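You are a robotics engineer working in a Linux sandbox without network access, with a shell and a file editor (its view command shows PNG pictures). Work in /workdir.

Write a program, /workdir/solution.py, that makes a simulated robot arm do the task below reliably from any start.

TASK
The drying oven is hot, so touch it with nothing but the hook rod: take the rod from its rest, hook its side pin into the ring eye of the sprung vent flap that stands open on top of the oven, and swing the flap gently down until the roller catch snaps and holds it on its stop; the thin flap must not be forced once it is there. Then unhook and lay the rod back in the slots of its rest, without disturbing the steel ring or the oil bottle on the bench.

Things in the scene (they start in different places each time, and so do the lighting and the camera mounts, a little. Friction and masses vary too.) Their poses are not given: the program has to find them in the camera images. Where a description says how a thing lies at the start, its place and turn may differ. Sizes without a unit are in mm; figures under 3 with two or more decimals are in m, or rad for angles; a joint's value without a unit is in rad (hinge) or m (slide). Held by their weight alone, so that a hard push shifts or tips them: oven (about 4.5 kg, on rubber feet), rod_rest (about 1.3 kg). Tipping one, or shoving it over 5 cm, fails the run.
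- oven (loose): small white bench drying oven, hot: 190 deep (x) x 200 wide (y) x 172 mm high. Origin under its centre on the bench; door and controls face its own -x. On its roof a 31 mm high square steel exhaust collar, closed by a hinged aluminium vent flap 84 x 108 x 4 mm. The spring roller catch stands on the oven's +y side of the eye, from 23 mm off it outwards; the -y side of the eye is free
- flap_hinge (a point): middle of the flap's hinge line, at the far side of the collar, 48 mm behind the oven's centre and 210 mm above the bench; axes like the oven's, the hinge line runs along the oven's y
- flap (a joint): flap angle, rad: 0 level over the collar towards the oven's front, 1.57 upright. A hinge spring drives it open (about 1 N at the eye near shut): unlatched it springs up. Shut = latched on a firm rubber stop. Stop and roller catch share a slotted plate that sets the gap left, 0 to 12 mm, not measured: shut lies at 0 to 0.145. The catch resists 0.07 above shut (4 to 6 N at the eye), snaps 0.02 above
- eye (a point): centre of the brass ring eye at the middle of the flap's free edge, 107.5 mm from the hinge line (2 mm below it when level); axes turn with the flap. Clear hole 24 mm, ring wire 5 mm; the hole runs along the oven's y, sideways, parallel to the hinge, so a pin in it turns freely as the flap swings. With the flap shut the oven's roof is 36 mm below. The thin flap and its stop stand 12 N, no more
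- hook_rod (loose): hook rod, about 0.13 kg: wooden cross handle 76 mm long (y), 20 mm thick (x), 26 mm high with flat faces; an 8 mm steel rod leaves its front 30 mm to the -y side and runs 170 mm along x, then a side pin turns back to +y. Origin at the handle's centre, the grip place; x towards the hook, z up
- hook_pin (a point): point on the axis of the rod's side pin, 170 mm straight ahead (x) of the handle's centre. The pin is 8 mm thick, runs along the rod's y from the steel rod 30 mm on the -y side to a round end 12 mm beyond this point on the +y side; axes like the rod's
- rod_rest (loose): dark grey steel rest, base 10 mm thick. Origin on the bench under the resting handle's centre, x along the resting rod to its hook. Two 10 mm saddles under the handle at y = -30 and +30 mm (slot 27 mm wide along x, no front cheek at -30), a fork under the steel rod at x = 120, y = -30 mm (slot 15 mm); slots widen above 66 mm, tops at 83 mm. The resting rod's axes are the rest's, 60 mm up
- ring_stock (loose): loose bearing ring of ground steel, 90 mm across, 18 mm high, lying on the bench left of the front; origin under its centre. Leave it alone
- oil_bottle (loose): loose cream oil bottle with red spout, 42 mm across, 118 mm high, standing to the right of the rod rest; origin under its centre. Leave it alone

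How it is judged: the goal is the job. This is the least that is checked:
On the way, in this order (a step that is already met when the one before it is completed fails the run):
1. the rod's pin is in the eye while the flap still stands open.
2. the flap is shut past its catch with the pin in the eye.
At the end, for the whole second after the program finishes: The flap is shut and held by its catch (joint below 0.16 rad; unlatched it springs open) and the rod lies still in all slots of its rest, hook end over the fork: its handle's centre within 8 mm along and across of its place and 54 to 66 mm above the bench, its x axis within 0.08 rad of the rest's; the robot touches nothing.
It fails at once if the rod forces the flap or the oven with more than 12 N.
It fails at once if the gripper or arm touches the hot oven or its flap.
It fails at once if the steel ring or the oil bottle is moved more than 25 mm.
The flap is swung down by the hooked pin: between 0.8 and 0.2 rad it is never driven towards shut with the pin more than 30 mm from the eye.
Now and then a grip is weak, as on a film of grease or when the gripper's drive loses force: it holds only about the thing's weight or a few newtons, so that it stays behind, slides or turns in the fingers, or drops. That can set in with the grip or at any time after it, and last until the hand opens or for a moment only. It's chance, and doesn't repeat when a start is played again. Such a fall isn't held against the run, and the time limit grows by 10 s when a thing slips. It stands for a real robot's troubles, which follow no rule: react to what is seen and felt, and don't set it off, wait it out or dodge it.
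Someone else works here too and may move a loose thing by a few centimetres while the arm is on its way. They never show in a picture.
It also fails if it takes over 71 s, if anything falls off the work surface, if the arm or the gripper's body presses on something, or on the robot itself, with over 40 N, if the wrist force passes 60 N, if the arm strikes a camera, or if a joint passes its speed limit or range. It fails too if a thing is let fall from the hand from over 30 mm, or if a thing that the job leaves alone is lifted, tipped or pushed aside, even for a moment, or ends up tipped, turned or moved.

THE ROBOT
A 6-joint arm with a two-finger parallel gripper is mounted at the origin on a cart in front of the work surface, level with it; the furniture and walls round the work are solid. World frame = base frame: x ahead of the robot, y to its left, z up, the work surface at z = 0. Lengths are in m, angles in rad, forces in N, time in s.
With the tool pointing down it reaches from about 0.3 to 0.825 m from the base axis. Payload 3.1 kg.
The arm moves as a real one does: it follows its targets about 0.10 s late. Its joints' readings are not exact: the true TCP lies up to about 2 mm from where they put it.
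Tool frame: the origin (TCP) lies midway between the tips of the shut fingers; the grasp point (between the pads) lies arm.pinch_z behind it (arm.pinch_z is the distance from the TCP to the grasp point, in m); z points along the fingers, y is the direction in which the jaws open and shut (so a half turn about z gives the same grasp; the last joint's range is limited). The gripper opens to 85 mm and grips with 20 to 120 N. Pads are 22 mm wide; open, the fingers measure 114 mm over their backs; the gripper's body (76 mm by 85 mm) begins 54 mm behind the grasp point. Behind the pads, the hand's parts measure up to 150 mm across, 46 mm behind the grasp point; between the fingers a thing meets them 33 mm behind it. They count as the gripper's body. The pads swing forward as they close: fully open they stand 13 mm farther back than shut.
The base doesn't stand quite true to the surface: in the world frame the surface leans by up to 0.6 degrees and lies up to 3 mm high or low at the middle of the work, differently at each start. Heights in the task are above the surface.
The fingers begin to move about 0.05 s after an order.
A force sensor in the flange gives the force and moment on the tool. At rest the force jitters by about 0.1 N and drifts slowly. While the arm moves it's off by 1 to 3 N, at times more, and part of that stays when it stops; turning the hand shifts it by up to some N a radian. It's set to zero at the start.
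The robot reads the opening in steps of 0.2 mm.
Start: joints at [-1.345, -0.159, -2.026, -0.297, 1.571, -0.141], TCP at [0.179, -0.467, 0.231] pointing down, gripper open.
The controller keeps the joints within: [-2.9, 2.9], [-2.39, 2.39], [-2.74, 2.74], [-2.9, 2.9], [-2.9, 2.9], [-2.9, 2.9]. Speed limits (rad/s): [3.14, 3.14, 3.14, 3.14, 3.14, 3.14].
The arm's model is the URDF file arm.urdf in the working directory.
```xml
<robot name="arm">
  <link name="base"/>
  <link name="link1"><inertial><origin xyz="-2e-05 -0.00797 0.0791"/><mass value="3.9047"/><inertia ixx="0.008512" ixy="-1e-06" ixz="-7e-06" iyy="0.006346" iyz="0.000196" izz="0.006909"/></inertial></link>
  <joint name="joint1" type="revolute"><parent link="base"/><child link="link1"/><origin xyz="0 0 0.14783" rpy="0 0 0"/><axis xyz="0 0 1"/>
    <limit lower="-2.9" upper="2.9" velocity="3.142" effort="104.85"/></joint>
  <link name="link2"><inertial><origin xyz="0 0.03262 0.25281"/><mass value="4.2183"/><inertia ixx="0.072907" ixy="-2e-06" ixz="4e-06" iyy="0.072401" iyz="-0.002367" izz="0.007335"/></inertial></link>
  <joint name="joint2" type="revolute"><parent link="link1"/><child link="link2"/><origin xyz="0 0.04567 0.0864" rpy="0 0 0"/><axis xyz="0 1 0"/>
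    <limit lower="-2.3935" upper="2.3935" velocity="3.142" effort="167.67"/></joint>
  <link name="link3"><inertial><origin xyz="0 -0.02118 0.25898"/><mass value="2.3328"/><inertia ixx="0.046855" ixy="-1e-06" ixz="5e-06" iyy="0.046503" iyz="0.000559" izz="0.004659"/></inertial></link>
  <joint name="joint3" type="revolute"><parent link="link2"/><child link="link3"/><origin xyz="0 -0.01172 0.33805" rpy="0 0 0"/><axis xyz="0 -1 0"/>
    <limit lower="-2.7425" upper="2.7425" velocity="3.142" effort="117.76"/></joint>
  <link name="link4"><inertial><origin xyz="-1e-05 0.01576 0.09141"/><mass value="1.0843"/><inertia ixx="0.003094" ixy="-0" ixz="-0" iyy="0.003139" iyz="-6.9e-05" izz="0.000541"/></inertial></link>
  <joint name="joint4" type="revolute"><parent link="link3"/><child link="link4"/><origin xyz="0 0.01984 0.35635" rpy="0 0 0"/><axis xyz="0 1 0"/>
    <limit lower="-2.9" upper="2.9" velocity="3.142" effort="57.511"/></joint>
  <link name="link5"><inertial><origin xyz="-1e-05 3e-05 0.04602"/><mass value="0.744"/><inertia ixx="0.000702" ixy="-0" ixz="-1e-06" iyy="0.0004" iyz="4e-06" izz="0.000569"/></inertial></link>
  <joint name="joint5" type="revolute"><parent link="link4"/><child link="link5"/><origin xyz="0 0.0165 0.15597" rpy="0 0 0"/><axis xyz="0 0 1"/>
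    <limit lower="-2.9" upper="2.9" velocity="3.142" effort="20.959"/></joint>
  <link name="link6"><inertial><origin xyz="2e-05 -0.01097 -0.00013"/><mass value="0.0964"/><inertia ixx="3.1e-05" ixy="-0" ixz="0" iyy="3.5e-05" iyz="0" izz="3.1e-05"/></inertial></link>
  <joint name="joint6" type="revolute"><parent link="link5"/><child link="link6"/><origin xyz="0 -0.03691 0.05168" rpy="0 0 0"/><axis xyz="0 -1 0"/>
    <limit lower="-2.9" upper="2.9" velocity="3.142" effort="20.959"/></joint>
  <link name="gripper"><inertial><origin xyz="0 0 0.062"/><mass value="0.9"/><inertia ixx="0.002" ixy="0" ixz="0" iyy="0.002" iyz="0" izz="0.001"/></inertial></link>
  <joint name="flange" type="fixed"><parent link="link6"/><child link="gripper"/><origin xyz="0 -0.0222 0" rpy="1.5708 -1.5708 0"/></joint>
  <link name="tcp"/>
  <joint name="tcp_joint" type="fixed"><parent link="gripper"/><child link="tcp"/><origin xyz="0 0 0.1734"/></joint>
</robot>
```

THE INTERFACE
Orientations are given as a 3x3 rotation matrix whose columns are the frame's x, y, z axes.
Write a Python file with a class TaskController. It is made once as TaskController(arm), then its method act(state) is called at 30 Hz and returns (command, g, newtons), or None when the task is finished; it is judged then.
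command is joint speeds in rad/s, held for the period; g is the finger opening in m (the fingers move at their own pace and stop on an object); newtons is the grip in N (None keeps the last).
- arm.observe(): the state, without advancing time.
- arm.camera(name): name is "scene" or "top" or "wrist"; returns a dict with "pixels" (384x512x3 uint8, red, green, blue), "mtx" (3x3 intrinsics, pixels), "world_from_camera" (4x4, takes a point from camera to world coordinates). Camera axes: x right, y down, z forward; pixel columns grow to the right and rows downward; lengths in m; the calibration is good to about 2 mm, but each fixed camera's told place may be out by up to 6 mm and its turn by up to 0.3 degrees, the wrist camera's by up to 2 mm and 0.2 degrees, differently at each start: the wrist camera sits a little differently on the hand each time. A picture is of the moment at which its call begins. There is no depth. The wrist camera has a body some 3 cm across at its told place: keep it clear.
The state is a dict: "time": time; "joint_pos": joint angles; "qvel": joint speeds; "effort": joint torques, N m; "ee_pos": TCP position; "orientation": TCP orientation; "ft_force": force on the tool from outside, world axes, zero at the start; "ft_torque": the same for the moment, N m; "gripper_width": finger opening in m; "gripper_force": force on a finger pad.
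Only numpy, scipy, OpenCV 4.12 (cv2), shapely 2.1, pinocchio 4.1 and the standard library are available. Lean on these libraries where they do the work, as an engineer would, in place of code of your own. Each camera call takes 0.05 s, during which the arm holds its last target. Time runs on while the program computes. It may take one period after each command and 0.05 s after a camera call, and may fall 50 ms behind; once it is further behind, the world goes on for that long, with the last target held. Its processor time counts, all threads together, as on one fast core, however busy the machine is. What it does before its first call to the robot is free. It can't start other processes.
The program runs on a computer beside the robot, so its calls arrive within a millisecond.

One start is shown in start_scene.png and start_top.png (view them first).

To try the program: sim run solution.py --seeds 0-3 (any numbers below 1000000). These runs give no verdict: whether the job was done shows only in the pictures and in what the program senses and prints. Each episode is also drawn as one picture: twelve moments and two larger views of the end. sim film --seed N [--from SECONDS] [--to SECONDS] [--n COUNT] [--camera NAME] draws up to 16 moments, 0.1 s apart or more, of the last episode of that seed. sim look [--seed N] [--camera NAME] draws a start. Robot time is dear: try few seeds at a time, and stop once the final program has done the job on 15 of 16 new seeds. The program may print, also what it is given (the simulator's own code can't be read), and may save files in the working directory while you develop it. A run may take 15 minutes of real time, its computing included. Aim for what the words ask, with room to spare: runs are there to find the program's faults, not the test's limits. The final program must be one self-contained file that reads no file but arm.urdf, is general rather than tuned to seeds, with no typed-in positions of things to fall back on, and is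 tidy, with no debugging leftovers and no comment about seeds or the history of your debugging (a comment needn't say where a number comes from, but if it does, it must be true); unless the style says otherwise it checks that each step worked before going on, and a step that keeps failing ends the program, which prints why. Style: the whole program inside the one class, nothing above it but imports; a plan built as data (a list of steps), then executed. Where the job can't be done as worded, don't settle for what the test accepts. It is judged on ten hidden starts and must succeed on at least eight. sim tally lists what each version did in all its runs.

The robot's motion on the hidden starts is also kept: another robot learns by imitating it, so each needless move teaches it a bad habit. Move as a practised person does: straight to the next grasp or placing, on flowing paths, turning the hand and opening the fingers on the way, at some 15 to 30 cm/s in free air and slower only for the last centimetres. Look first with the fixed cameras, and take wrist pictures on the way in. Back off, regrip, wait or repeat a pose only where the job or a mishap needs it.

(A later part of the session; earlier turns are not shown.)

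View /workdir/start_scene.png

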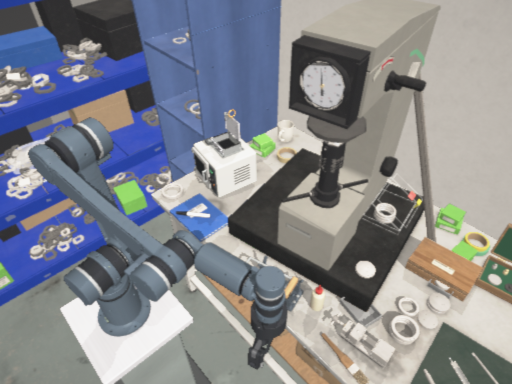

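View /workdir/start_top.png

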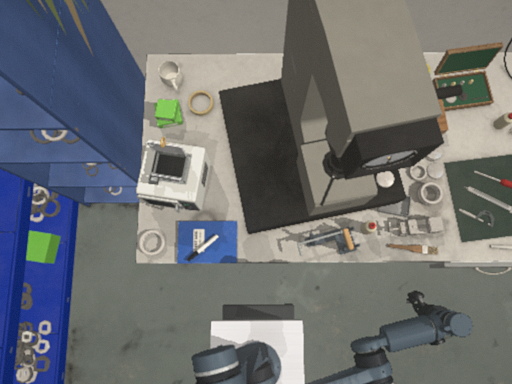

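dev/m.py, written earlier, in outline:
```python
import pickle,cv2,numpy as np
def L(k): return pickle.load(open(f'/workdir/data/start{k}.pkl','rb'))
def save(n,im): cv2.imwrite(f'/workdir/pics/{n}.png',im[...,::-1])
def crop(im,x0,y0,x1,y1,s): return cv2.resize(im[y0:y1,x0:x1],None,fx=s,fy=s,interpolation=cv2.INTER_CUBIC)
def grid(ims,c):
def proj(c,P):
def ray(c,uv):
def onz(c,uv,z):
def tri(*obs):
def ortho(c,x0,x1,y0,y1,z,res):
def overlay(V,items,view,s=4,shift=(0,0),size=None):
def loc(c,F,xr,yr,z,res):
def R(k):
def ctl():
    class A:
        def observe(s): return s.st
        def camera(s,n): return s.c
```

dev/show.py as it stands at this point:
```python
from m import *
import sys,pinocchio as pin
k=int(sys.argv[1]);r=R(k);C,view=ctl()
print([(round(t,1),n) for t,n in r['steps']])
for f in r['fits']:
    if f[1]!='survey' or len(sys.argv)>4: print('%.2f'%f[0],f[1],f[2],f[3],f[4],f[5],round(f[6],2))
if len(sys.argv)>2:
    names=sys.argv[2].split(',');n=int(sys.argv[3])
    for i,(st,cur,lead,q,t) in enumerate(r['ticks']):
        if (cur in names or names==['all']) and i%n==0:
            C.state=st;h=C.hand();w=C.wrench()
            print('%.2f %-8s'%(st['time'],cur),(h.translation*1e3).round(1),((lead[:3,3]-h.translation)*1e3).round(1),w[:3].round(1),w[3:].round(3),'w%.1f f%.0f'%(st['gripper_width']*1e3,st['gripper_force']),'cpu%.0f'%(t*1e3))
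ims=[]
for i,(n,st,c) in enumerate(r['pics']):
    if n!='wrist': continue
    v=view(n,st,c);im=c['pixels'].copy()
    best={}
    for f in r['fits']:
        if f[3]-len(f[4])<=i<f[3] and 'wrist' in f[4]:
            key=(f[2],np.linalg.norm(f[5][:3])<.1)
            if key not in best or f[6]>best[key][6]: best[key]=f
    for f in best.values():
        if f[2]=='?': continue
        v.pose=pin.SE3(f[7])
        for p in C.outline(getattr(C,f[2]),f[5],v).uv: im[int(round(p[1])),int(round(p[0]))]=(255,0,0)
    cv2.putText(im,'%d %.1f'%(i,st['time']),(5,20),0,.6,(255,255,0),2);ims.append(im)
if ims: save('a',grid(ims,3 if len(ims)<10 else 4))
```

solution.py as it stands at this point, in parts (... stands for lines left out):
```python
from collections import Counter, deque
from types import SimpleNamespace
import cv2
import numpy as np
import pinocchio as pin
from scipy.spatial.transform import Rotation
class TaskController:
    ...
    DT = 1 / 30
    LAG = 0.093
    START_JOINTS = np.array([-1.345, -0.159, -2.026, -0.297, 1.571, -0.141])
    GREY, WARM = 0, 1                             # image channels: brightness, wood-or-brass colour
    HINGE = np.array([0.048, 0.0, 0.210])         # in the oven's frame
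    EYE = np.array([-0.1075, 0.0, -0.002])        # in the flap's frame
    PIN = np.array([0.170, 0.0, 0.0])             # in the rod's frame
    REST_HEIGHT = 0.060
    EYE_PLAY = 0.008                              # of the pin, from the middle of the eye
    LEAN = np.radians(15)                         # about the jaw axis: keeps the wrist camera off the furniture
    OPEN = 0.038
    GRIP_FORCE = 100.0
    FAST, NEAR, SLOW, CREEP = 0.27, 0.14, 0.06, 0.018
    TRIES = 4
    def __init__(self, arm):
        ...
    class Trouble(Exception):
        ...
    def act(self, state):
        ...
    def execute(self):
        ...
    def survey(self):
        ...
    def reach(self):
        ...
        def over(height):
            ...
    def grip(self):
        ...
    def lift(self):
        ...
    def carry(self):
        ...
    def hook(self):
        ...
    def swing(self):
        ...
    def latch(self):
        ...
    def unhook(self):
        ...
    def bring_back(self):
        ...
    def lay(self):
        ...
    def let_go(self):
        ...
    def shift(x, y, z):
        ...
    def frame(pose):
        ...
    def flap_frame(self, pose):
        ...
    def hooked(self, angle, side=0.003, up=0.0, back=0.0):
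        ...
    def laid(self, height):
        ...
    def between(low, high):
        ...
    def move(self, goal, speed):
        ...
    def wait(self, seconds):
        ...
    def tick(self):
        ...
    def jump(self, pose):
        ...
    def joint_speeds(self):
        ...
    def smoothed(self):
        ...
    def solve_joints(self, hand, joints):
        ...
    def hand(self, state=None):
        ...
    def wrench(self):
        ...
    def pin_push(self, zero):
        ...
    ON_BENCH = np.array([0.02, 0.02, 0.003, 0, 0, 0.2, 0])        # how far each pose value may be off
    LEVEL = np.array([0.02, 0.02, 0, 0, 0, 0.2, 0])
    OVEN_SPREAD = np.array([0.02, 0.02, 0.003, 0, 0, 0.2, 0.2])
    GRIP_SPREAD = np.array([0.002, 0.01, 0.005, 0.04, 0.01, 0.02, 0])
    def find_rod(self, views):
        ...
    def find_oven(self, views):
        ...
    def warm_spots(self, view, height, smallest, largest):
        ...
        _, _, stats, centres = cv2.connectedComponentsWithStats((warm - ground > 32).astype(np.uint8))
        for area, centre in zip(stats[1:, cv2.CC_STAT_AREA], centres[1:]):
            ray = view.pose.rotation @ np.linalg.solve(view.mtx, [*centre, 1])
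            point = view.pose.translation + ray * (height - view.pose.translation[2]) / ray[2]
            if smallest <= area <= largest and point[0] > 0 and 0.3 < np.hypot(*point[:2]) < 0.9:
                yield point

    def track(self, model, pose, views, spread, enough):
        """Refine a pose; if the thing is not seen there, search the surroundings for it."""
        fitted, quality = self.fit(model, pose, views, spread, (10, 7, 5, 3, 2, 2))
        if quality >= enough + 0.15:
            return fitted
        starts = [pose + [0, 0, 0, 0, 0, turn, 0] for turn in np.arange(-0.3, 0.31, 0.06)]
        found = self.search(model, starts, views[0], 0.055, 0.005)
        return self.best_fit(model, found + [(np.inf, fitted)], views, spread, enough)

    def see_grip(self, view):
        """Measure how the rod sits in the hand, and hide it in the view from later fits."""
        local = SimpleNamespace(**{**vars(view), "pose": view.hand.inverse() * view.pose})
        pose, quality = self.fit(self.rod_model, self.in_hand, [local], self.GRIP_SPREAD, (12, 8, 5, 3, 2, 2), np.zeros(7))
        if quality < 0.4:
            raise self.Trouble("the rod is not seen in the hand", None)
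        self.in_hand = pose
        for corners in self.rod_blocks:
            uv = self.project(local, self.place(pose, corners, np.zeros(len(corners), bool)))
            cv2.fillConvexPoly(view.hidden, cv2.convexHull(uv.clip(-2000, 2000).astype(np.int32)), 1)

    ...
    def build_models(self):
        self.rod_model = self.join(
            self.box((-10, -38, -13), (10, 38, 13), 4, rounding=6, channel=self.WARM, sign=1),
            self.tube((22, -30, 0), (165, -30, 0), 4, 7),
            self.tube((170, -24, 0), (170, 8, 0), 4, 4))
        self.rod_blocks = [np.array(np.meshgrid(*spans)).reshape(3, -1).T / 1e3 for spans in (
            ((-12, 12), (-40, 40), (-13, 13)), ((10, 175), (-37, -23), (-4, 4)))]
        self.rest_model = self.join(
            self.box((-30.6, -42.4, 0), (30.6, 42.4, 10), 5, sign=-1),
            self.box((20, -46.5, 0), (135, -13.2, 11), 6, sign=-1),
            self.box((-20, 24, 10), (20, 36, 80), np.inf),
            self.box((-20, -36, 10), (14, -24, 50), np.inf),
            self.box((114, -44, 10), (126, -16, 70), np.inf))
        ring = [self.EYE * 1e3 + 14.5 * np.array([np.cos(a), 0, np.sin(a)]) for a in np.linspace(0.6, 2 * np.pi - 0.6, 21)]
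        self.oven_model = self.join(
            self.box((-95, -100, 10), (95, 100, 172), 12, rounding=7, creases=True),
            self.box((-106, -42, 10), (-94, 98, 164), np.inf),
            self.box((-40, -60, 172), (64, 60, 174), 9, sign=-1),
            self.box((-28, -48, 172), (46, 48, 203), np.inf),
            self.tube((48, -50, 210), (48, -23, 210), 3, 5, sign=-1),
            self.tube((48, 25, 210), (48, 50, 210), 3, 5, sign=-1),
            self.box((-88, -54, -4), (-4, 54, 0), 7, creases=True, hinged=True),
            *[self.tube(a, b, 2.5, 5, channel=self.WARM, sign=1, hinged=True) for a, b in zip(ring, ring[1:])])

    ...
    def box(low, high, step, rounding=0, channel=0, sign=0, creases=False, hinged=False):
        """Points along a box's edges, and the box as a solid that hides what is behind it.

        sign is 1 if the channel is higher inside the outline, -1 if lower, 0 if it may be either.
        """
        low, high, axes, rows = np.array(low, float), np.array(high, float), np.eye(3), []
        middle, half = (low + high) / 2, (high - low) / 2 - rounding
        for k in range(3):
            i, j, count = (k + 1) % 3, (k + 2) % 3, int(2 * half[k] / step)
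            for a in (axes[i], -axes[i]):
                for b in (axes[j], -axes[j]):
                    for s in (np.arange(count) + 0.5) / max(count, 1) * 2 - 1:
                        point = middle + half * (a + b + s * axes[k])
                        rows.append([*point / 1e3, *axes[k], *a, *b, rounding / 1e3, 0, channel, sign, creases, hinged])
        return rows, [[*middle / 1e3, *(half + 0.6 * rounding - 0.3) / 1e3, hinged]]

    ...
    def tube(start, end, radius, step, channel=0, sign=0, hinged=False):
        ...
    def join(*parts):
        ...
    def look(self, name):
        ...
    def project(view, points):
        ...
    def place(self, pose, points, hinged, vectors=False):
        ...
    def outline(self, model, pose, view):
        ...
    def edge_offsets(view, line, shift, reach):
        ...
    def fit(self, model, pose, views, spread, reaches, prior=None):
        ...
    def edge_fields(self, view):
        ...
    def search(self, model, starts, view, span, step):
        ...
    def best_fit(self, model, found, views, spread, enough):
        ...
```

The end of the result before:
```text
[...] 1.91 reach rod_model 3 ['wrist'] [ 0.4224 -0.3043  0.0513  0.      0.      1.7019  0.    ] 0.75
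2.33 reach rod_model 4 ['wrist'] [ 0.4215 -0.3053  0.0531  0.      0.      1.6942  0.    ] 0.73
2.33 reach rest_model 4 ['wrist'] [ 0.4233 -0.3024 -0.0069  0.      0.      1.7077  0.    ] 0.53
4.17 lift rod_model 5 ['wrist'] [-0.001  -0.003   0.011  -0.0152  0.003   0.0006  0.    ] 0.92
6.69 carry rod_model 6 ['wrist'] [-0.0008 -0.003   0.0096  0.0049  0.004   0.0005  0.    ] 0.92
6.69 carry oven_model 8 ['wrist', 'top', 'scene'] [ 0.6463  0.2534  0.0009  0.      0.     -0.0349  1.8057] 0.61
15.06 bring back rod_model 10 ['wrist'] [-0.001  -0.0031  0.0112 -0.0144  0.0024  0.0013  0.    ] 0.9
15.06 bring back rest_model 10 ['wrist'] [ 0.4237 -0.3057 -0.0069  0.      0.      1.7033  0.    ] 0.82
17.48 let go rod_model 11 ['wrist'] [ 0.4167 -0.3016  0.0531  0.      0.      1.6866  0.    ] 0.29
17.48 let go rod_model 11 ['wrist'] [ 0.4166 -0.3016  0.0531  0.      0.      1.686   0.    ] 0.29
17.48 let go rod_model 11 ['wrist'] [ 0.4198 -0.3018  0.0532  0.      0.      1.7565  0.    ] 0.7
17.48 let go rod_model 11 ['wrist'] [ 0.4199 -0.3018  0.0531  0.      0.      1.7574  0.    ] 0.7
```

```bash
cd /workdir/dev; cat > t9.py <<'E'
from m import *
import pinocchio as pin
C,view=ctl();ims=[]
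for k,i in ((3,3),(3,5),(6,3),(6,10),(2,2),(3,10)):
    r=R(k);v=view(*r['pics'][i]);f=[f for f in r['fits'] if f[3]==i+1 and f[2]=='rod_model' or (i==5 and f[3]==6)][0];v.pose=pin.SE3(f[7])
    ims.append(overlay(C,[(C.rod_model,f[5])],v,size=(900,480)))
save('b',grid(ims,2))
r=R(1);save('c',grid([c['pixels'] for n,s,c in r['pics'][-3:]],3))
E
python3 t9.py; python3 show.py 6 grip,lift,lay,"let go" 2 | tail -62;  python3 show.py 1 grip,lift 1 | head -60; sim film --seed 3 --from 3.3 --to 4.8 --n 12 --camera wrist
```

View /workdir/pics/b.png

View /workdir/pics/c.png

```text
2.33 reach rod_model 4 ['wrist'] [ 0.4215 -0.3053  0.0531  0.      0.      1.6942  0.    ] 0.73
2.33 reach rest_model 4 ['wrist'] [ 0.4233 -0.3024 -0.0069  0.      0.      1.7077  0.    ] 0.53
4.17 lift rod_model 5 ['wrist'] [-0.001  -0.003   0.011  -0.0152  0.003   0.0006  0.    ] 0.92
6.69 carry rod_model 6 ['wrist'] [-0.0008 -0.003   0.0096  0.0049  0.004   0.0005  0.    ] 0.92
6.69 carry oven_model 8 ['wrist', 'top', 'scene'] [ 0.6463  0.2534  0.0009  0.      0.     -0.0349  1.8057] 0.61
15.06 bring back rod_model 10 ['wrist'] [-0.001  -0.0031  0.0112 -0.0144  0.0024  0.0013  0.    ] 0.9
15.06 bring back rest_model 10 ['wrist'] [ 0.4237 -0.3057 -0.0069  0.      0.      1.7033  0.    ] 0.82
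17.48 let go rod_model 11 ['wrist'] [ 0.4167 -0.3016  0.0531  0.      0.      1.6866  0.    ] 0.29
17.48 let go rod_model 11 ['wrist'] [ 0.4166 -0.3016  0.0531  0.      0.      1.686   0.    ] 0.29
17.48 let go rod_model 11 ['wrist'] [ 0.4198 -0.3018  0.0532  0.      0.      1.7565  0.    ] 0.7
17.48 let go rod_model 11 ['wrist'] [ 0.4199 -0.3018  0.0531  0.      0.      1.7574  0.    ] 0.7
3.17 grip     [ 419.4 -305.3   51.6] [ 2.2 -0.1  1.6] [-0.6  4.4 -0.4] [ 0.333  0.032 -0.114] w37.9 f0 cpu1
3.24 grip     [ 419.4 -305.4   51.4] [2.1 0.  1.8] [-0.6  4.6 -0.2] [ 0.329  0.019 -0.12 ] w32.0 f0 cpu1
3.31 grip     [ 419.5 -305.4   51.4] [2.  0.  1.7] [-0.7  4.  -0.4] [ 0.326  0.02  -0.116] w22.3 f0 cpu2
3.38 grip     [ 419.6 -305.5   51.7] [1.9 0.2 1.5] [-0.8  5.   3. ] [ 0.281 -0.078 -0.117] w19.0 f98 cpu3
3.44 grip     [ 419.6 -305.5   51.7] [1.9 0.2 1.5] [-0.7  4.3  0.8] [ 0.28  -0.014 -0.114] w19.0 f98 cpu1
3.51 lift     [ 419.6 -305.5   51.6] [1.9 0.2 7.7] [-0.8  4.4  0.8] [ 0.266 -0.023 -0.116] w19.0 f98 cpu2
3.58 lift     [ 419.6 -305.5   51.6] [ 1.9  0.2 14. ] [-1.   4.7  0.6] [ 0.332  0.03  -0.118] w19.0 f98 cpu1
3.64 lift     [ 419.6 -305.5   51.6] [ 1.9  0.1 20.2] [-1.4  4.7  0.8] [ 0.264 -0.031 -0.138] w19.0 f98 cpu1
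3.71 lift     [ 419.2 -305.1   52. ] [ 2.3 -0.2 26.1] [-0.8  4.9 -2.6] [ 0.406  0.021 -0.118] w19.0 f97 cpu1
3.77 lift     [ 419.5 -305.    55.5] [ 2.1 -0.3 31.9] [-1.   5.2 -2.7] [ 0.41   0.015 -0.113] w19.0 f97 cpu1
3.84 lift     [ 420.6 -305.6   62.3] [ 1.   0.2 34.3] [-1.4  4.9 -3. ] [ 0.387  0.016 -0.122] w19.0 f97 cpu0
3.91 lift     [ 421.6 -305.7   69.8] [-0.   0.3 36. ] [ 0.1  4.6 -2.6] [ 0.358 -0.008 -0.131] w19.0 f97 cpu1
3.98 lift     [ 421.9 -305.5   77.2] [-0.3  0.2 37.9] [ 0.3  4.3 -2.5] [ 0.375 -0.008 -0.113] w19.0 f97 cpu1
4.04 lift     [ 421.9 -305.4   85.1] [-0.3  0.1 39.2] [-0.9  4.5 -2.7] [ 0.386  0.016 -0.115] w19.0 f97 cpu2
4.11 lift     [ 421.9 -305.4   93.7] [-0.3  0.  39.8] [-1.2  5.3 -2.1] [ 0.399  0.018 -0.118] w19.0 f97 cpu1
15.14 lay      [ 420.  -305.2  131.2] [  0.3   2.6 -34. ] [ 0.2  4.2 -2.8] [ 0.474 -0.01  -0.099] w19.0 f98 cpu1
15.21 lay      [ 421.9 -306.5  128.4] [ -1.6   3.3 -37.5] [-1.4  3.7  0.8] [ 0.3    0.09  -0.136] w19.0 f98 cpu3
15.28 lay      [ 421.5 -306.2  119.4] [ -1.2   2.3 -34.8] [-0.8  5.1 -2. ] [ 0.427  0.054 -0.132] w19.0 f98 cpu3
15.34 lay      [ 421.  -305.5  110.1] [ -0.6   1.1 -31.8] [-1.1  4.7 -0.9] [ 0.418  0.036 -0.123] w19.0 f98 cpu2
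15.41 lay      [ 420.8 -305.2  102. ] [ -0.4   0.1 -30. ] [ 0.5  3.4 -1.4] [ 0.349 -0.017 -0.106] w19.0 f98 cpu1
15.47 lay      [ 420.6 -305.2   94.7] [ -0.2   0.1 -25.8] [-0.4  5.6 -1.7] [ 0.407  0.026 -0.127] w19.0 f98 cpu1
15.54 lay      [ 420.5 -305.3   88. ] [ -0.1   0.2 -22.1] [-0.6  5.2 -1.5] [ 0.408  0.042 -0.122] w19.0 f98 cpu2
15.61 lay      [ 420.5 -305.5   81.7] [ -0.1   0.4 -18.7] [-0.5  4.3 -2. ] [ 0.389  0.033 -0.123] w19.0 f98 cpu3
15.68 lay      [ 420.7 -305.1   75.9] [ -0.3  -0.  -15.9] [-0.9  4.  -1.2] [ 0.387  0.047 -0.131] w19.0 f98 cpu1
15.74 lay      [ 420.8 -303.8   70.3] [ -0.4  -1.3 -13.3] [-0.1  4.3 -1.5] [ 0.383  0.007 -0.13 ] w19.0 f98 cpu2
15.81 lay      [ 421.  -302.6   65.8] [ -0.6  -2.5 -11.9] [-1.3  4.3 -1.7] [ 0.367  0.035 -0.111] w19.0 f98 cpu2
15.88 lay      [ 421.2 -301.9   62.2] [ -0.8  -3.2 -11.2] [-1.1  4.7 -1.9] [ 0.372  0.029 -0.121] w19.0 f98 cpu1
15.94 lay      [ 421.3 -301.6   59. ] [ -1.   -3.5 -11. ] [-0.6  5.4 -1.3] [ 0.383  0.037 -0.123] w19.0 f98 cpu2
16.01 lay      [ 421.3 -301.6   56.1] [ -1.   -3.5 -11.1] [-1.   4.7 -1.2] [ 0.374  0.036 -0.113] w19.0 f98 cpu1
16.07 lay      [ 421.3 -301.7   53.2] [ -1.   -3.4 -11.2] [-0.3  5.3 -0.8] [ 0.397  0.043 -0.131] w19.0 f98 cpu1
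16.14 lay      [ 422.3 -302.2   51.8] [-1.9 -2.9 -9.8] [-0.9  6.6  6.7] [ 0.095 -0.097 -0.085] w19.0 f99 cpu1
16.21 lay      [ 424.2 -302.3   51.5] [-3.8 -2.8 -9.5] [ 1.1  8.7 20.4] [ 0.018 -0.644  0.045] w19.0 f101 cpu3
16.27 lay      [ 425.5 -303.2   51.4] [-5.1 -1.9 -9.5] [ 4.3 10.4 27.2] [ 0.189 -1.895  0.538] w19.0 f102 cpu1
16.34 lay      [ 426.6 -304.    51.4] [-6.2 -1.1 -9.4] [ 4.3 11.3 36. ] [ 0.104 -2.321  0.641] w19.0 f104 cpu1
16.41 lay      [ 427.4 -304.4   51.3] [-7.  -0.7 -9.3] [ 6.9 13.2 45.8] [-0.025 -2.809  0.787] w19.0 f106 cpu3
16.48 let go   [ 428.1 -304.9   51.3] [-7.8 -0.2 -9.3] [ 6.3 13.2 46.4] [-0.026 -2.873  0.832] w19.0 f106 cpu1
16.54 let go   [ 422.6 -302.7   42.4] [-2.3 -2.3 -0.5] [ -8.1   3.6 -10.9] [ 0.561  0.388 -0.23 ] w24.9 f0 cpu1
16.61 let go   [ 421.9 -298.1   38.2] [-1.5 -7.   3.8] [3.1 0.3 0.6] [-0.109 -0.398 -0.005] w34.6 f0 cpu3
16.68 let go   [ 420.8 -299.5   37.5] [-0.4 -5.5 13.8] [0.7 1.8 1.6] [-0.055 -0.102 -0.158] w37.9 f0 cpu2
16.74 let go   [ 418.9 -301.4   37. ] [ 1.4 -3.7 23.7] [-0.5  1.4  0.4] [-0.075 -0.089 -0.154] w37.9 f0 cpu1
16.81 let go   [ 417.1 -303.2   36.4] [ 3.3 -1.9 33.6] [-0.4  0.7  0.4] [-0.196 -0.061 -0.211] w37.9 f0 cpu3
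16.88 let go   [ 415.2 -304.5   37.5] [ 5.2 -0.6 41.8] [ 0.9  2.5 -1.7] [ 0.111 -0.023 -0.166] w37.9 f0 cpu1
16.94 let go   [ 413.5 -307.5   43.7] [ 6.9  2.4 45. ] [0.3 3.7 0. ] [ 0.216 -0.075 -0.109] w37.9 f0 cpu2
17.01 let go   [ 412.8 -309.6   52.6] [ 7.6  4.5 45.4] [-2.   4.9 -1.7] [ 0.259 -0.028 -0.104] w37.9 f0 cpu3
17.07 let go   [ 412.1 -310.8   62.2] [ 8.2  5.7 45.2] [-0.4  5.5 -0.1] [ 0.318 -0.038 -0.114] w37.9 f0 cpu1
17.14 let go   [ 411.8 -310.7   71.5] [ 8.6  5.6 40.4] [-0.2  4.7 -0.8] [ 0.307 -0.017 -0.117] w37.9 f0 cpu1
17.21 let go   [ 412.3 -310.3   81.1] [ 8.1  5.2 30.8] [-0.9  6.3 -1.2] [ 0.34   0.008 -0.126] w37.9 f0 cpu1
17.27 let go   [ 414.  -309.4   91.2] [ 6.4  4.4 20.8] [ 0.1  4.9 -0.6] [ 0.299 -0.021 -0.126] w37.9 f0 cpu1
17.34 let go   [ 415.7 -308.7  100.1] [ 4.7  3.7 11.8] [ 0.1  5.2 -0.8] [ 0.289 -0.016 -0.11 ] w37.9 f0 cpu1
17.41 let go   [ 417.2 -307.9  106.5] [3.2 2.9 5.5] [ 0.2  4.6 -1.1] [ 0.321 -0.002 -0.136] w37.9 f0 cpu2
17.48 let go   [ 419.3 -306.5  110.5] [1.1 1.4 1.5] [-0.3  4.4 -1.6] [ 0.301 -0.024 -0.13 ] w37.9 f0 cpu144
[(0.0, 'survey'), (0.0, 'reach'), (3.0, 'grip'), (3.4, 'lift')]
1.82 reach rod_model 3 ['wrist'] [ 0.4101 -0.3318  0.0572  0.      0.      1.695   0.    ] 0.88
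2.17 reach rod_model 4 ['wrist'] [ 0.41   -0.3319  0.0571  0.      0.      1.6946  0.    ] 0.82
2.17 reach rest_model 4 ['wrist'] [ 0.4108 -0.3316 -0.0029  0.      0.      1.6963  0.    ] 0.75
3.02 grip     [ 410.1 -330.9   57. ] [-0.1 -1.   0.2] [-0.3  1.8 -0.6] [ 0.213 -0.011 -0.004] w37.9 f0 cpu1
3.06 grip     [ 410.1 -330.9   56.6] [-0.1 -0.9  0.5] [ 0.2  1.8 -0.8] [ 0.204 -0.012 -0.002] w37.9 f0 cpu1
3.09 grip     [ 410.2 -331.    56.5] [-0.2 -0.9  0.7] [ 0.4  1.8 -0.5] [ 0.204 -0.01  -0.   ] w36.6 f0 cpu2
3.12 grip     [ 410.2 -331.1   56.4] [-0.2 -0.8  0.7] [ 0.3  1.7 -0.6] [ 0.199 -0.004 -0.002] w32.0 f0 cpu1
3.16 grip     [ 410.2 -331.1   56.5] [-0.2 -0.8  0.6] [ 0.1  1.5 -0.9] [ 0.204 -0.008 -0.006] w27.2 f0 cpu1
3.19 grip     [ 410.3 -331.1   56.5] [-0.3 -0.8  0.6] [ 0.2  1.5 -0.7] [ 0.202 -0.012 -0.003] w22.3 f0 cpu2
3.23 grip     [ 410.4 -331.3   56.9] [-0.4 -0.5  0.2] [-0.4  2.   0.7] [ 0.21  -0.099 -0.008] w18.5 f99 cpu2
3.26 grip     [ 410.4 -331.3   56.9] [-0.4 -0.6  0.3] [-0.1  2.3  4. ] [ 0.173 -0.119  0.011] w18.3 f98 cpu1
3.29 grip     [ 410.4 -331.3   56.9] [-0.4 -0.6  0.3] [-0.5  2.3  2.4] [ 0.182 -0.051 -0.022] w18.3 f98 cpu3
3.33 grip     [ 410.4 -331.3   56.9] [-0.4 -0.6  0.3] [-0.2  1.8  1.6] [ 0.146 -0.047 -0.018] w18.3 f98 cpu1
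3.36 lift     [ 410.4 -331.3   56.9] [-0.4 -0.6  3.4] [-0.6  1.8  1.4] [ 0.134 -0.058 -0.012] w18.3 f98 cpu2
3.39 lift     [ 410.4 -331.3   56.9] [-0.4 -0.6  6.5] [-0.4  2.1  1.4] [ 0.157 -0.044 -0.018] w18.3 f98 cpu2
3.42 lift     [ 410.4 -331.3   56.9] [-0.4 -0.6  9.6] [0.3 1.5 1.5] [ 0.06  -0.165 -0.004] w18.3 f98 cpu2
3.46 lift     [ 410.3 -331.3   56.7] [-0.3 -0.6 12.9] [-0.2  1.9 -0.7] [ 0.16  -0.091 -0.024] w19.1 f52 cpu1
3.49 lift     [ 410.1 -331.4   56.6] [-0.1 -0.4 16.1] [-0.4  1.6 -0.2] [ 0.169 -0.081 -0.011] w19.8 f17 cpu2
3.52 lift     [ 410.  -331.5   56.6] [ 0.  -0.4 19.3] [-0.3  1.4 -0.4] [ 0.134 -0.095 -0.014] w19.8 f8 cpu3
3.56 lift     [ 409.8 -331.4   56.5] [ 0.2 -0.5 22.5] [-0.3  1.3 -0.2] [ 0.112 -0.017 -0.033] w20.0 f7 cpu3
3.59 lift     [ 409.3 -331.1   56.7] [ 0.7 -0.8 25.4] [-0.   1.9 -1.9] [ 0.255  0.005 -0.005] w20.0 f6 cpu2
3.62 lift     [ 409.1 -330.9   57.8] [ 0.9 -1.  29. ] [-0.3  1.8 -2.7] [ 0.236  0.025 -0.002] w20.0 f6 cpu2
3.66 lift     [ 409.  -330.9   59.9] [ 1.  -1.  31.5] [-0.1  1.8 -1.7] [ 0.235 -0.002  0.004] w20.0 f5 cpu3
3.69 lift     [ 409.  -330.9   62.5] [ 1.  -1.  33.4] [ 0.3  1.7 -1.8] [ 0.225  0.03  -0.007] w20.0 f5 cpu1
3.73 lift     [ 409.  -330.8   65.6] [ 1.  -1.1 35. ] [ 0.7  1.4 -1.2] [ 0.225  0.031 -0.009] w20.0 f4 cpu1
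3.76 lift     [ 408.9 -330.7   68.8] [ 1.1 -1.2 36.4] [ 0.3  1.5 -1.2] [ 0.215  0.016 -0.012] w20.0 f4 cpu1
3.79 lift     [ 408.8 -330.6   72.2] [ 1.2 -1.3 37.7] [ 0.2  1.1 -1.3] [ 0.216  0.028 -0.011] w20.0 f4 cpu1
3.83 lift     [ 408.6 -330.3   75.4] [ 1.4 -1.5 39. ] [-0.1  1.2 -1.7] [ 0.209  0.035 -0.012] w19.8 f4 cpu3
3.86 lift     [ 408.4 -330.1   78.8] [ 1.6 -1.8 40.3] [ 1.   2.4 -2.5] [ 0.23   0.001 -0.003] w19.8 f5 cpu1
3.89 lift     [ 408.4 -330.1   82.6] [ 1.6 -1.8 41.1] [ 0.8  1.7 -1.7] [ 0.227 -0.048  0.002] w19.5 f6 cpu1
3.92 lift     [ 408.5 -330.2   86.8] [ 1.5 -1.7 41.5] [ 0.8  0.9 -0.6] [ 0.212 -0.022 -0.002] w16.2 f0 cpu2
3.96 lift     [ 408.7 -330.4   91.3] [ 1.3 -1.4 36.9] [ 0.2  1.6 -0.8] [ 0.207 -0.026  0.007] w10.9 f0 cpu1
3.99 lift     [ 408.9 -330.7   96.1] [ 1.1 -1.2 32.2] [-0.5  1.2 -1. ] [ 0.206 -0.009 -0.006] w5.4 f0 cpu0
4.03 lift     [ 409.1 -330.9  100.8] [ 0.9 -1.  27.5] [-0.4  1.5 -1.1] [ 0.212 -0.025 -0.003] w0.8 f0 cpu1
4.06 lift     [ 409.3 -331.1  105.5] [ 0.7 -0.7 22.8] [-0.9  1.7 -0.1] [ 0.208 -0.013 -0.002] w0.2 f0 cpu1
4.09 lift     [ 409.5 -331.4  110.2] [ 0.5 -0.5 18.1] [ 0.3  2.1 -0. ] [ 0.209 -0.015  0.003] w0.0 f0 cpu1
4.12 lift     [ 409.6 -331.5  114.5] [ 0.4 -0.3 13.8] [-0.1  1.5 -0.7] [ 0.206 -0.016 -0.005] w0.0 f0 cpu1
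4.16 lift     [ 409.8 -331.7  118.4] [ 0.2 -0.1  9.8] [-0.   0.9 -0.7] [ 0.19  -0.019  0.006] w0.0 f0 cpu1
4.19 lift     [ 409.9 -331.9  121.7] [0.1 0.  6.5] [ 0.6  1.3 -0.9] [ 0.199 -0.017 -0.008] w0.0 f0 cpu0
4.22 lift     [ 410.  -332.   124.3] [-0.   0.1  4. ] [ 0.4  1.3 -0.3] [ 0.207 -0.017 -0.002] w0.0 f0 cpu1
4.26 lift     [ 410.1 -332.1  126.1] [-0.1  0.3  2.1] [ 0.2  1.4 -0.6] [ 0.202 -0.024  0.005] w0.0 f0 cpu2
4.29 lift     [ 410.2 -332.3  127.5] [-0.2  0.4  0.8] [ 0.1  1.2 -0.5] [ 0.201 -0.015  0.002] w0.0 f0 cpu2
4.33 lift     [ 410.4 -332.5  128.3] [-0.4  0.6 -0. ] [-0.1  2.1 -1. ] [ 0.211 -0.019 -0.001] w0.0 f0 cpu1
4.36 lift     [ 410.4 -332.6  128.8] [-0.4  0.7 -0.5] [-0.5  2.1 -0.8] [ 0.211 -0.006 -0.005] w0.0 f0 cpu1
4.39 lift     [ 410.5 -332.6  129. ] [-0.5  0.7 -0.7] [-0.2  2.4 -0.7] [ 0.218 -0.014 -0.003] w0.0 f0 cpu1
4.42 lift     [ 410.5 -332.7  129.2] [-0.5  0.8 -0.9] [ 0.2  2.4 -0.8] [ 0.211 -0.01   0.002] w0.0 f0 cpu1
4.46 lift     [ 410.5 -332.7  129.3] [-0.5  0.9 -1. ] [ 0.3  2.7 -0.9] [ 0.193 -0.028  0.002] w0.0 f0 cpu1
4.49 lift     [ 410.5 -332.9  129.4] [-0.5  1.1 -1.2] [ 0.2  2.3 -0.5] [ 0.22  -0.015 -0.001] w0.0 f0 cpu2
4.53 lift     [ 410.4 -333.1  129.5] [-0.4  1.2 -1.3] [-0.2  2.4 -0.3] [ 0.216 -0.01  -0.007] w0.0 f0 cpu2
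4.56 lift     [ 410.4 -333.2  129.6] [-0.4  1.3 -1.3] [ 0.3  2.4 -1. ] [ 0.214 -0.013 -0.002] w0.0 f0 cpu1
4.59 lift     [ 410.3 -333.3  129.7] [-0.3  1.4 -1.4] [-0.1  2.1 -0.5] [ 0.209 -0.014 -0.004] w0.0 f0 cpu2
4.62 lift     [ 410.3 -333.3  129.7] [-0.3  1.4 -1.4] [ 0.3  2.4 -0.7] [ 0.224 -0.019 -0.003] w0.0 f0 cpu2
4.66 lift     [ 410.3 -333.3  129.7] [-0.3  1.4 -1.4] [ 0.3  2.4 -0.7] [ 0.215 -0.019  0.005] w0.0 f0 cpu1
4.69 lift     [ 410.3 -333.3  129.7] [-0.3  1.4 -1.5] [ 0.4  2.1 -0.6] [ 0.214 -0.014 -0.01 ] w0.0 f0 cpu2
4.72 lift     [ 410.3 -333.3  129.8] [-0.3  1.5 -1.5] [ 0.3  2.2 -1.1] [ 0.212 -0.019  0.004] w0.0 f0 cpu2
4.76 lift     [ 410.3 -333.3  129.8] [-0.3  1.5 -1.5] [ 0.6  2.3 -1. ] [ 0.22  -0.016 -0.006] w0.0 f0 cpu0
4.79 lift     [ 410.4 -333.3  129.8] [-0.4  1.4 -1.5] [ 0.3  2.3 -0.7] [ 0.21  -0.015 -0.009] w0.0 f0 cpu1
4.83 lift     [ 410.5 -333.2  129.8] [-0.5  1.3 -1.5] [ 0.5  2.3 -0.5] [ 0.21  -0.02   0.003] w0.0 f0 cpu1
4.86 lift     [ 410.5 -333.2  129.8] [-0.5  1.3 -1.5] [ 0.4  2.2 -0.5] [ 0.215 -0.013 -0.   ] w0.0 f0 cpu1
picture: /workdir/dev/pics/part_0_3.png
Exception ignored on flushing sys.stdout:
BrokenPipeError: [Errno 32] Broken pipe
```

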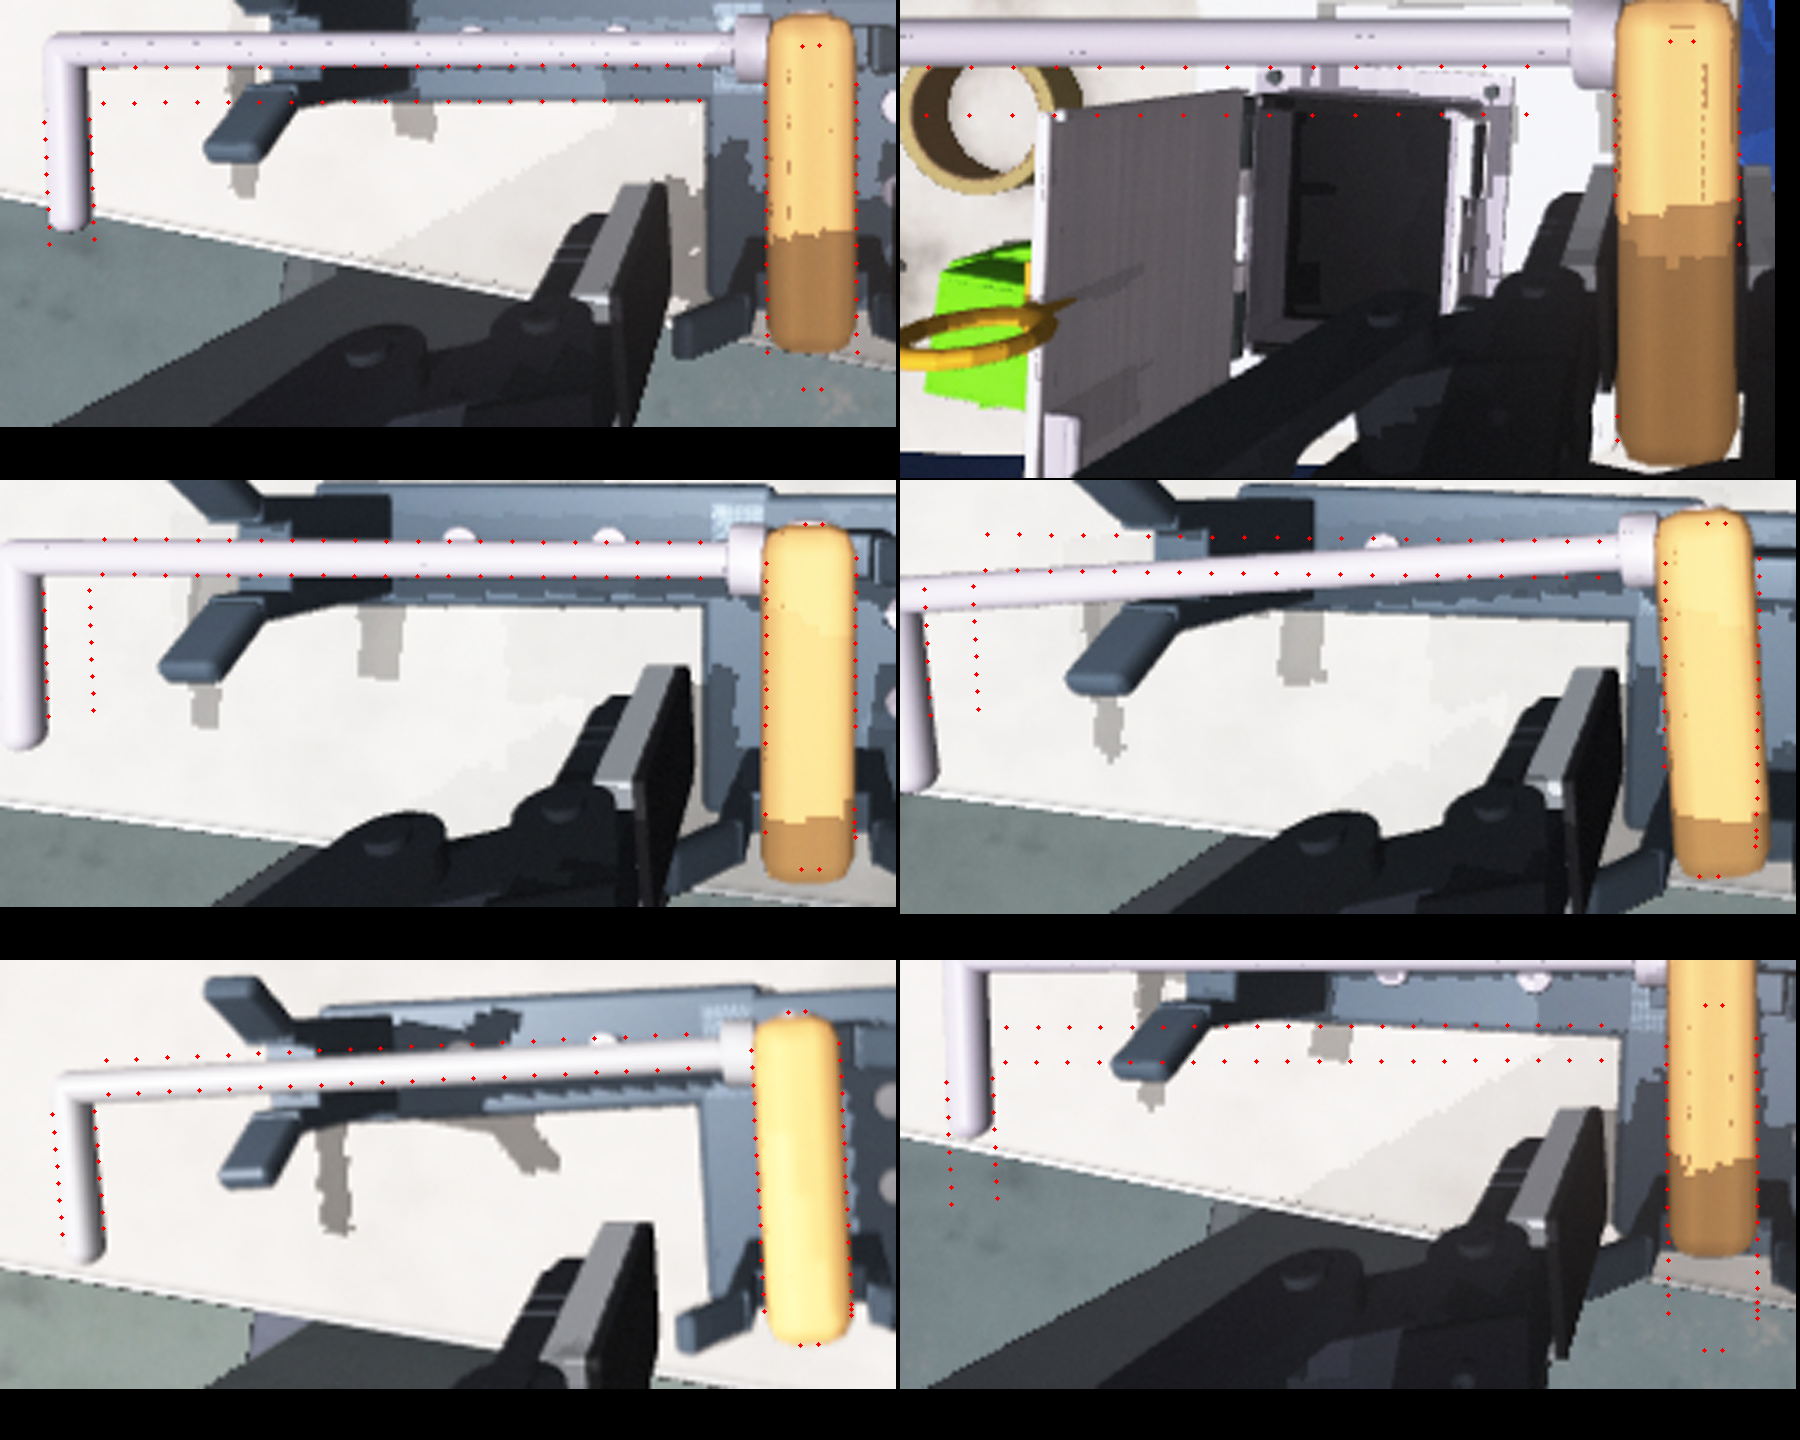

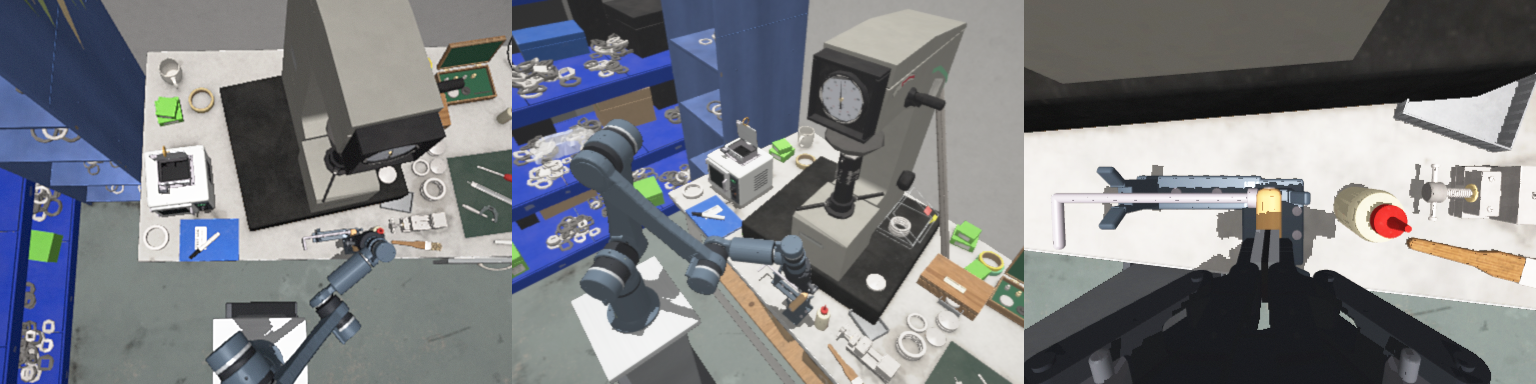

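```bash
cd /workdir; rm -rf dev/pics; python3 - <<'E'
s=open('solution.py').read()
a=s.index('    def track(self'); b=s.index('    def see_grip')
s=s[:a]+'''    def track(self, model, pose, views, spread, enough):
        """Find a thing near its known pose; if it is not there, it has been moved: search further round."""
        rises = (-0.004, 0, 0.004) if spread[2] else (0,)
        near = [pose + [0, 0, rise, 0, 0, turn, 0] for turn in (-0.025, 0, 0.025) for rise in rises]
        found = self.search(model, near, views[0], 0.015, 0.003)
        fitted = self.best_fit(model, found, views, spread, enough + 0.1)
        if fitted is not None:
            return fitted
        far = [pose + [0, 0, 0, 0, 0, turn, 0] for turn in np.arange(-0.32, 0.33, 0.04)]
        return self.best_fit(model, found + self.search(model, far, views[0], 0.06, 0.004), views, spread, enough)

'''+s[b:]
s=s.replace("""            self.box((-10, -38, -13), (10, 38, 13), 4, rounding=6, channel=self.WARM, sign=1),
            self.tube((22, -30, 0), (165, -30, 0), 4, 7),
""","""            self.box((-10, -38, -13), (10, 38, 13), (0.8, 4, 4), rounding=6, channel=self.WARM, sign=1),
            self.tube((22, -30, 0), (165, -30, 0), 4, 8),
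""")
s=s.replace("int(2 * half[k] / step)","int(2 * half[k] / np.broadcast_to(step, 3)[k])")
open('solution.py','w').write(s)
E
cat > dev/t10.py <<'E'
from m import *
import time,sys
C,view=ctl();rng=np.random.default_rng(0)
for k in map(int,sys.argv[1:]):
    r=R(k)
    for i,(n,st,c) in enumerate(r['pics']):
        fs=[f for f in r['fits'] if n=='wrist' and f[3]-len(f[4])==i and np.linalg.norm(f[5][:3])>.1]
        for name in set(f[2] for f in fs):
            f=max((f for f in fs if f[2]==name),key=lambda f:f[6]);x0=f[5].copy();M=getattr(C,name)
            sp,en={'rod_model':(C.ON_BENCH,.65),'rest_model':(C.LEVEL,.5),'oven_model':(C.OVEN_SPREAD,.42)}[name]
            if name=='rod_model':x0[2]=.06
            if name=='oven_model':x0[2]=0
            X=[];t=0
            for j in range(12):
                vs=[view(*r['pics'][i+m]) for m in range(len(f[4]))]
                if f[1] in('carry','bring back'): C.in_hand=np.zeros(7);C.see_grip(vs[0])
                d=rng.uniform(-1,1,7)*([.012,.012,0,0,0,.03,.04] if j<8 else [.04,.04,0,0,0,.2,.04])
                if name!='oven_model':d[6]=0
                t0=time.process_time();x=C.track(M,x0+d,vs,sp,en);t+=(time.process_time()-t0)*(j<8)/8
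                X.append(x if x is not None else np.full(7,np.nan))
            X=np.array(X);med=np.nanmedian(X,0)
            print(k,i,name,med[[0,1,2,5,6]],round(C.fit(M,med,vs,sp,(3,2,2))[1],2),'maxdev',(np.nanmax(abs(X-med),0)*1e3)[[0,1,2,5,6]].round(1),'none',np.isnan(X[:,0]).sum(),'ms%.0f'%(t*1e3))
E
cd dev; python3 t10.py 0 1 2 3 4 5 6
```

```text
0 2 rod_model [ 0.4135 -0.1918  0.0635  1.8465  0.    ] 0.89 maxdev [0.  0.  0.1 0.3 0. ] none 0 ms58
0 3 rod_model [ 0.4131 -0.1923  0.0638  1.8425  0.    ] 0.81 maxdev [0.3 0.1 3.9 0.9 0. ] none 0 ms73
0 3 rest_model [ 0.4162 -0.1973  0.0093  1.8499  0.    ] 0.72 maxdev [ 4.4 15.8  0.   2.3  0. ] none 0 ms55
0 5 oven_model [ 0.6352  0.2489  0.001  -0.0289  1.7286] 0.59 maxdev [ 1.1 21.3  1.9 40.3 18.7] none 0 ms147
0 8 rest_model [ 0.4143 -0.1913  0.0098  1.8535  0.    ] 0.73 maxdev [ 3.4 12.   0.   0.4  0. ] none 1 ms53
0 9 rod_model [ 0.4155 -0.193   0.0636  1.8618  0.    ] 0.77 maxdev [1.1 0.3 3.6 7.3 0. ] none 0 ms37
1 2 rod_model [ 0.4103 -0.3317  0.0571  1.6963  0.    ] 0.9 maxdev [0.  0.  0.2 0.4 0. ] none 0 ms50
1 3 rod_model [ 0.4105 -0.3318  0.057   1.6985  0.    ] 0.79 maxdev [0.1 0.  0.1 0.7 0. ] none 0 ms42
1 3 rest_model [ 0.4109 -0.3316 -0.0029  1.6975  0.    ] 0.75 maxdev [0.1 0.  0.  0.8 0. ] none 7 ms114
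2 2 rod_model [ 0.4245 -0.292   0.057   1.7941  0.    ] 0.87 maxdev [0.2 0.3 5.9 3.  0. ] none 0 ms38
2 3 rod_model [ 0.4242 -0.2925  0.0572  1.7946  0.    ] 0.83 maxdev [0.1 0.  0.1 0.4 0. ] none 0 ms61
2 3 rest_model [ 0.4243 -0.2923 -0.0027  1.7926  0.    ] 0.77 maxdev [0.  0.  0.  0.1 0. ] none 0 ms53
2 5 oven_model [ 0.6325  0.2508 -0.0015 -0.1556  1.6599] 0.63 maxdev [0.4 0.1 0.7 1.  1. ] none 0 ms181
2 9 rest_model [ 0.4257 -0.2953 -0.0027  1.7964  0.    ] 0.79 maxdev [0.  0.1 0.  0.1 0. ] none 2 ms56
2 10 rod_model [ 0.4252 -0.2958  0.0581  1.7958  0.    ] 0.77 maxdev [0.1 0.1 5.4 1.5 0. ] none 0 ms71
3 2 rod_model [ 0.4131 -0.3076  0.0631  1.7735  0.    ] 0.83 maxdev [0.  0.  0.1 0.2 0. ] none 0 ms64
3 3 rod_model [ 0.4128 -0.3076  0.0629  1.7724  0.    ] 0.84 maxdev [0.  0.  0.1 0.2 0. ] none 0 ms90
3 3 rest_model [ 0.4132 -0.3075  0.0031  1.7782  0.    ] 0.83 maxdev [1.9 8.3 0.  2.5 0. ] none 0 ms61
3 5 oven_model [ 0.6363  0.2255  0.0008 -0.0418  1.6677] 0.6 maxdev [ 2.3  0.3  1.7  2.9 12.7] none 0 ms170
3 9 rest_model [ 0.4136 -0.3077  0.0031  1.7788  0.    ] 0.76 maxdev [0.  0.  0.  0.4 0. ] none 3 ms52
3 10 rod_model [ 0.4219 -0.3036  0.0627  1.774   0.    ] 0.85 maxdev [0.1 0.  0.2 0.3 0. ] none 0 ms66
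4 2 rod_model [ 0.4276 -0.2639  0.0615  1.6802  0.    ] 0.94 maxdev [0.  0.  0.1 0.1 0. ] none 0 ms55
4 3 rod_model [ 0.4274 -0.264   0.0615  1.6778  0.    ] 0.84 maxdev [0.  0.  0.1 0.1 0. ] none 0 ms51
4 3 rest_model [ 0.4276 -0.2637  0.0016  1.6866  0.    ] 0.84 maxdev [0.8 7.9 0.  2.  0. ] none 0 ms60
4 5 oven_model [ 0.6404  0.2303 -0.0036 -0.0594  1.5877] 0.62 maxdev [ 3.  12.3  7.1  5.  21.8] none 0 ms153
4 9 rest_model [ 0.4282 -0.2641  0.0016  1.6899  0.    ] 0.81 maxdev [0.  0.  0.  0.1 0. ] none 1 ms56
4 10 rod_model [ 0.4292 -0.2618  0.0614  1.6958  0.    ] 0.94 maxdev [0.  0.  0.1 0.  0. ] none 0 ms67
5 2 rod_model [ 0.4259 -0.3185  0.0578  1.8525  0.    ] 0.72 maxdev [0.1 0.1 2.7 3.3 0. ] none 0 ms135
5 3 rod_model [ 0.4254 -0.3188  0.0581  1.8471  0.    ] 0.78 maxdev [0.  0.  0.  0.4 0. ] none 0 ms57
5 3 rest_model [ 0.4262 -0.3177 -0.0019  1.8507  0.    ] 0.78 maxdev [0.  0.  0.  0.5 0. ] none 0 ms56
5 5 oven_model [ 0.6411  0.3063 -0.0014  0.0931  1.4911] 0.63 maxdev [0.5 0.5 0.7 5.8 1.3] none 0 ms169
5 9 rest_model [ 0.4273 -0.3175 -0.0019  1.8597  0.    ] 0.88 maxdev [ 8.  42.4  0.  50.6  0. ] none 1 ms73
5 10 rod_model [ 0.429  -0.3163  0.0578  1.8702  0.    ] 0.74 maxdev [1.  0.3 0.1 7.4 0. ] none 0 ms125
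6 2 rod_model [ 0.4228 -0.3047  0.0645  1.6971  0.    ] 0.9 maxdev [0.  0.  0.3 0.5 0. ] none 0 ms73
6 3 rod_model [ 0.422  -0.305   0.063   1.6929  0.    ] 0.81 maxdev [1.3 0.3 7.2 8.2 0. ] none 0 ms72
6 3 rest_model [ 0.4238 -0.3061 -0.0069  1.7074  0.    ] 0.56 maxdev [0.  0.  0.  1.6 0. ] none 7 ms247
6 5 oven_model [ 0.6458  0.2532  0.0011 -0.0355  1.7971] 0.61 maxdev [ 6.  11.1  3.7  7.2 34.4] none 0 ms164
6 9 rest_model [ 0.4237 -0.3057 -0.0069  1.7033  0.    ] 0.82 maxdev [0.  0.  0.  0.3 0. ] none 2 ms62
6 10 rod_model [ 0.4203 -0.3019  0.0618  1.7555  0.    ] 0.88 maxdev [0.2 0.2 3.3 0.6 0. ] none 0 ms73
```

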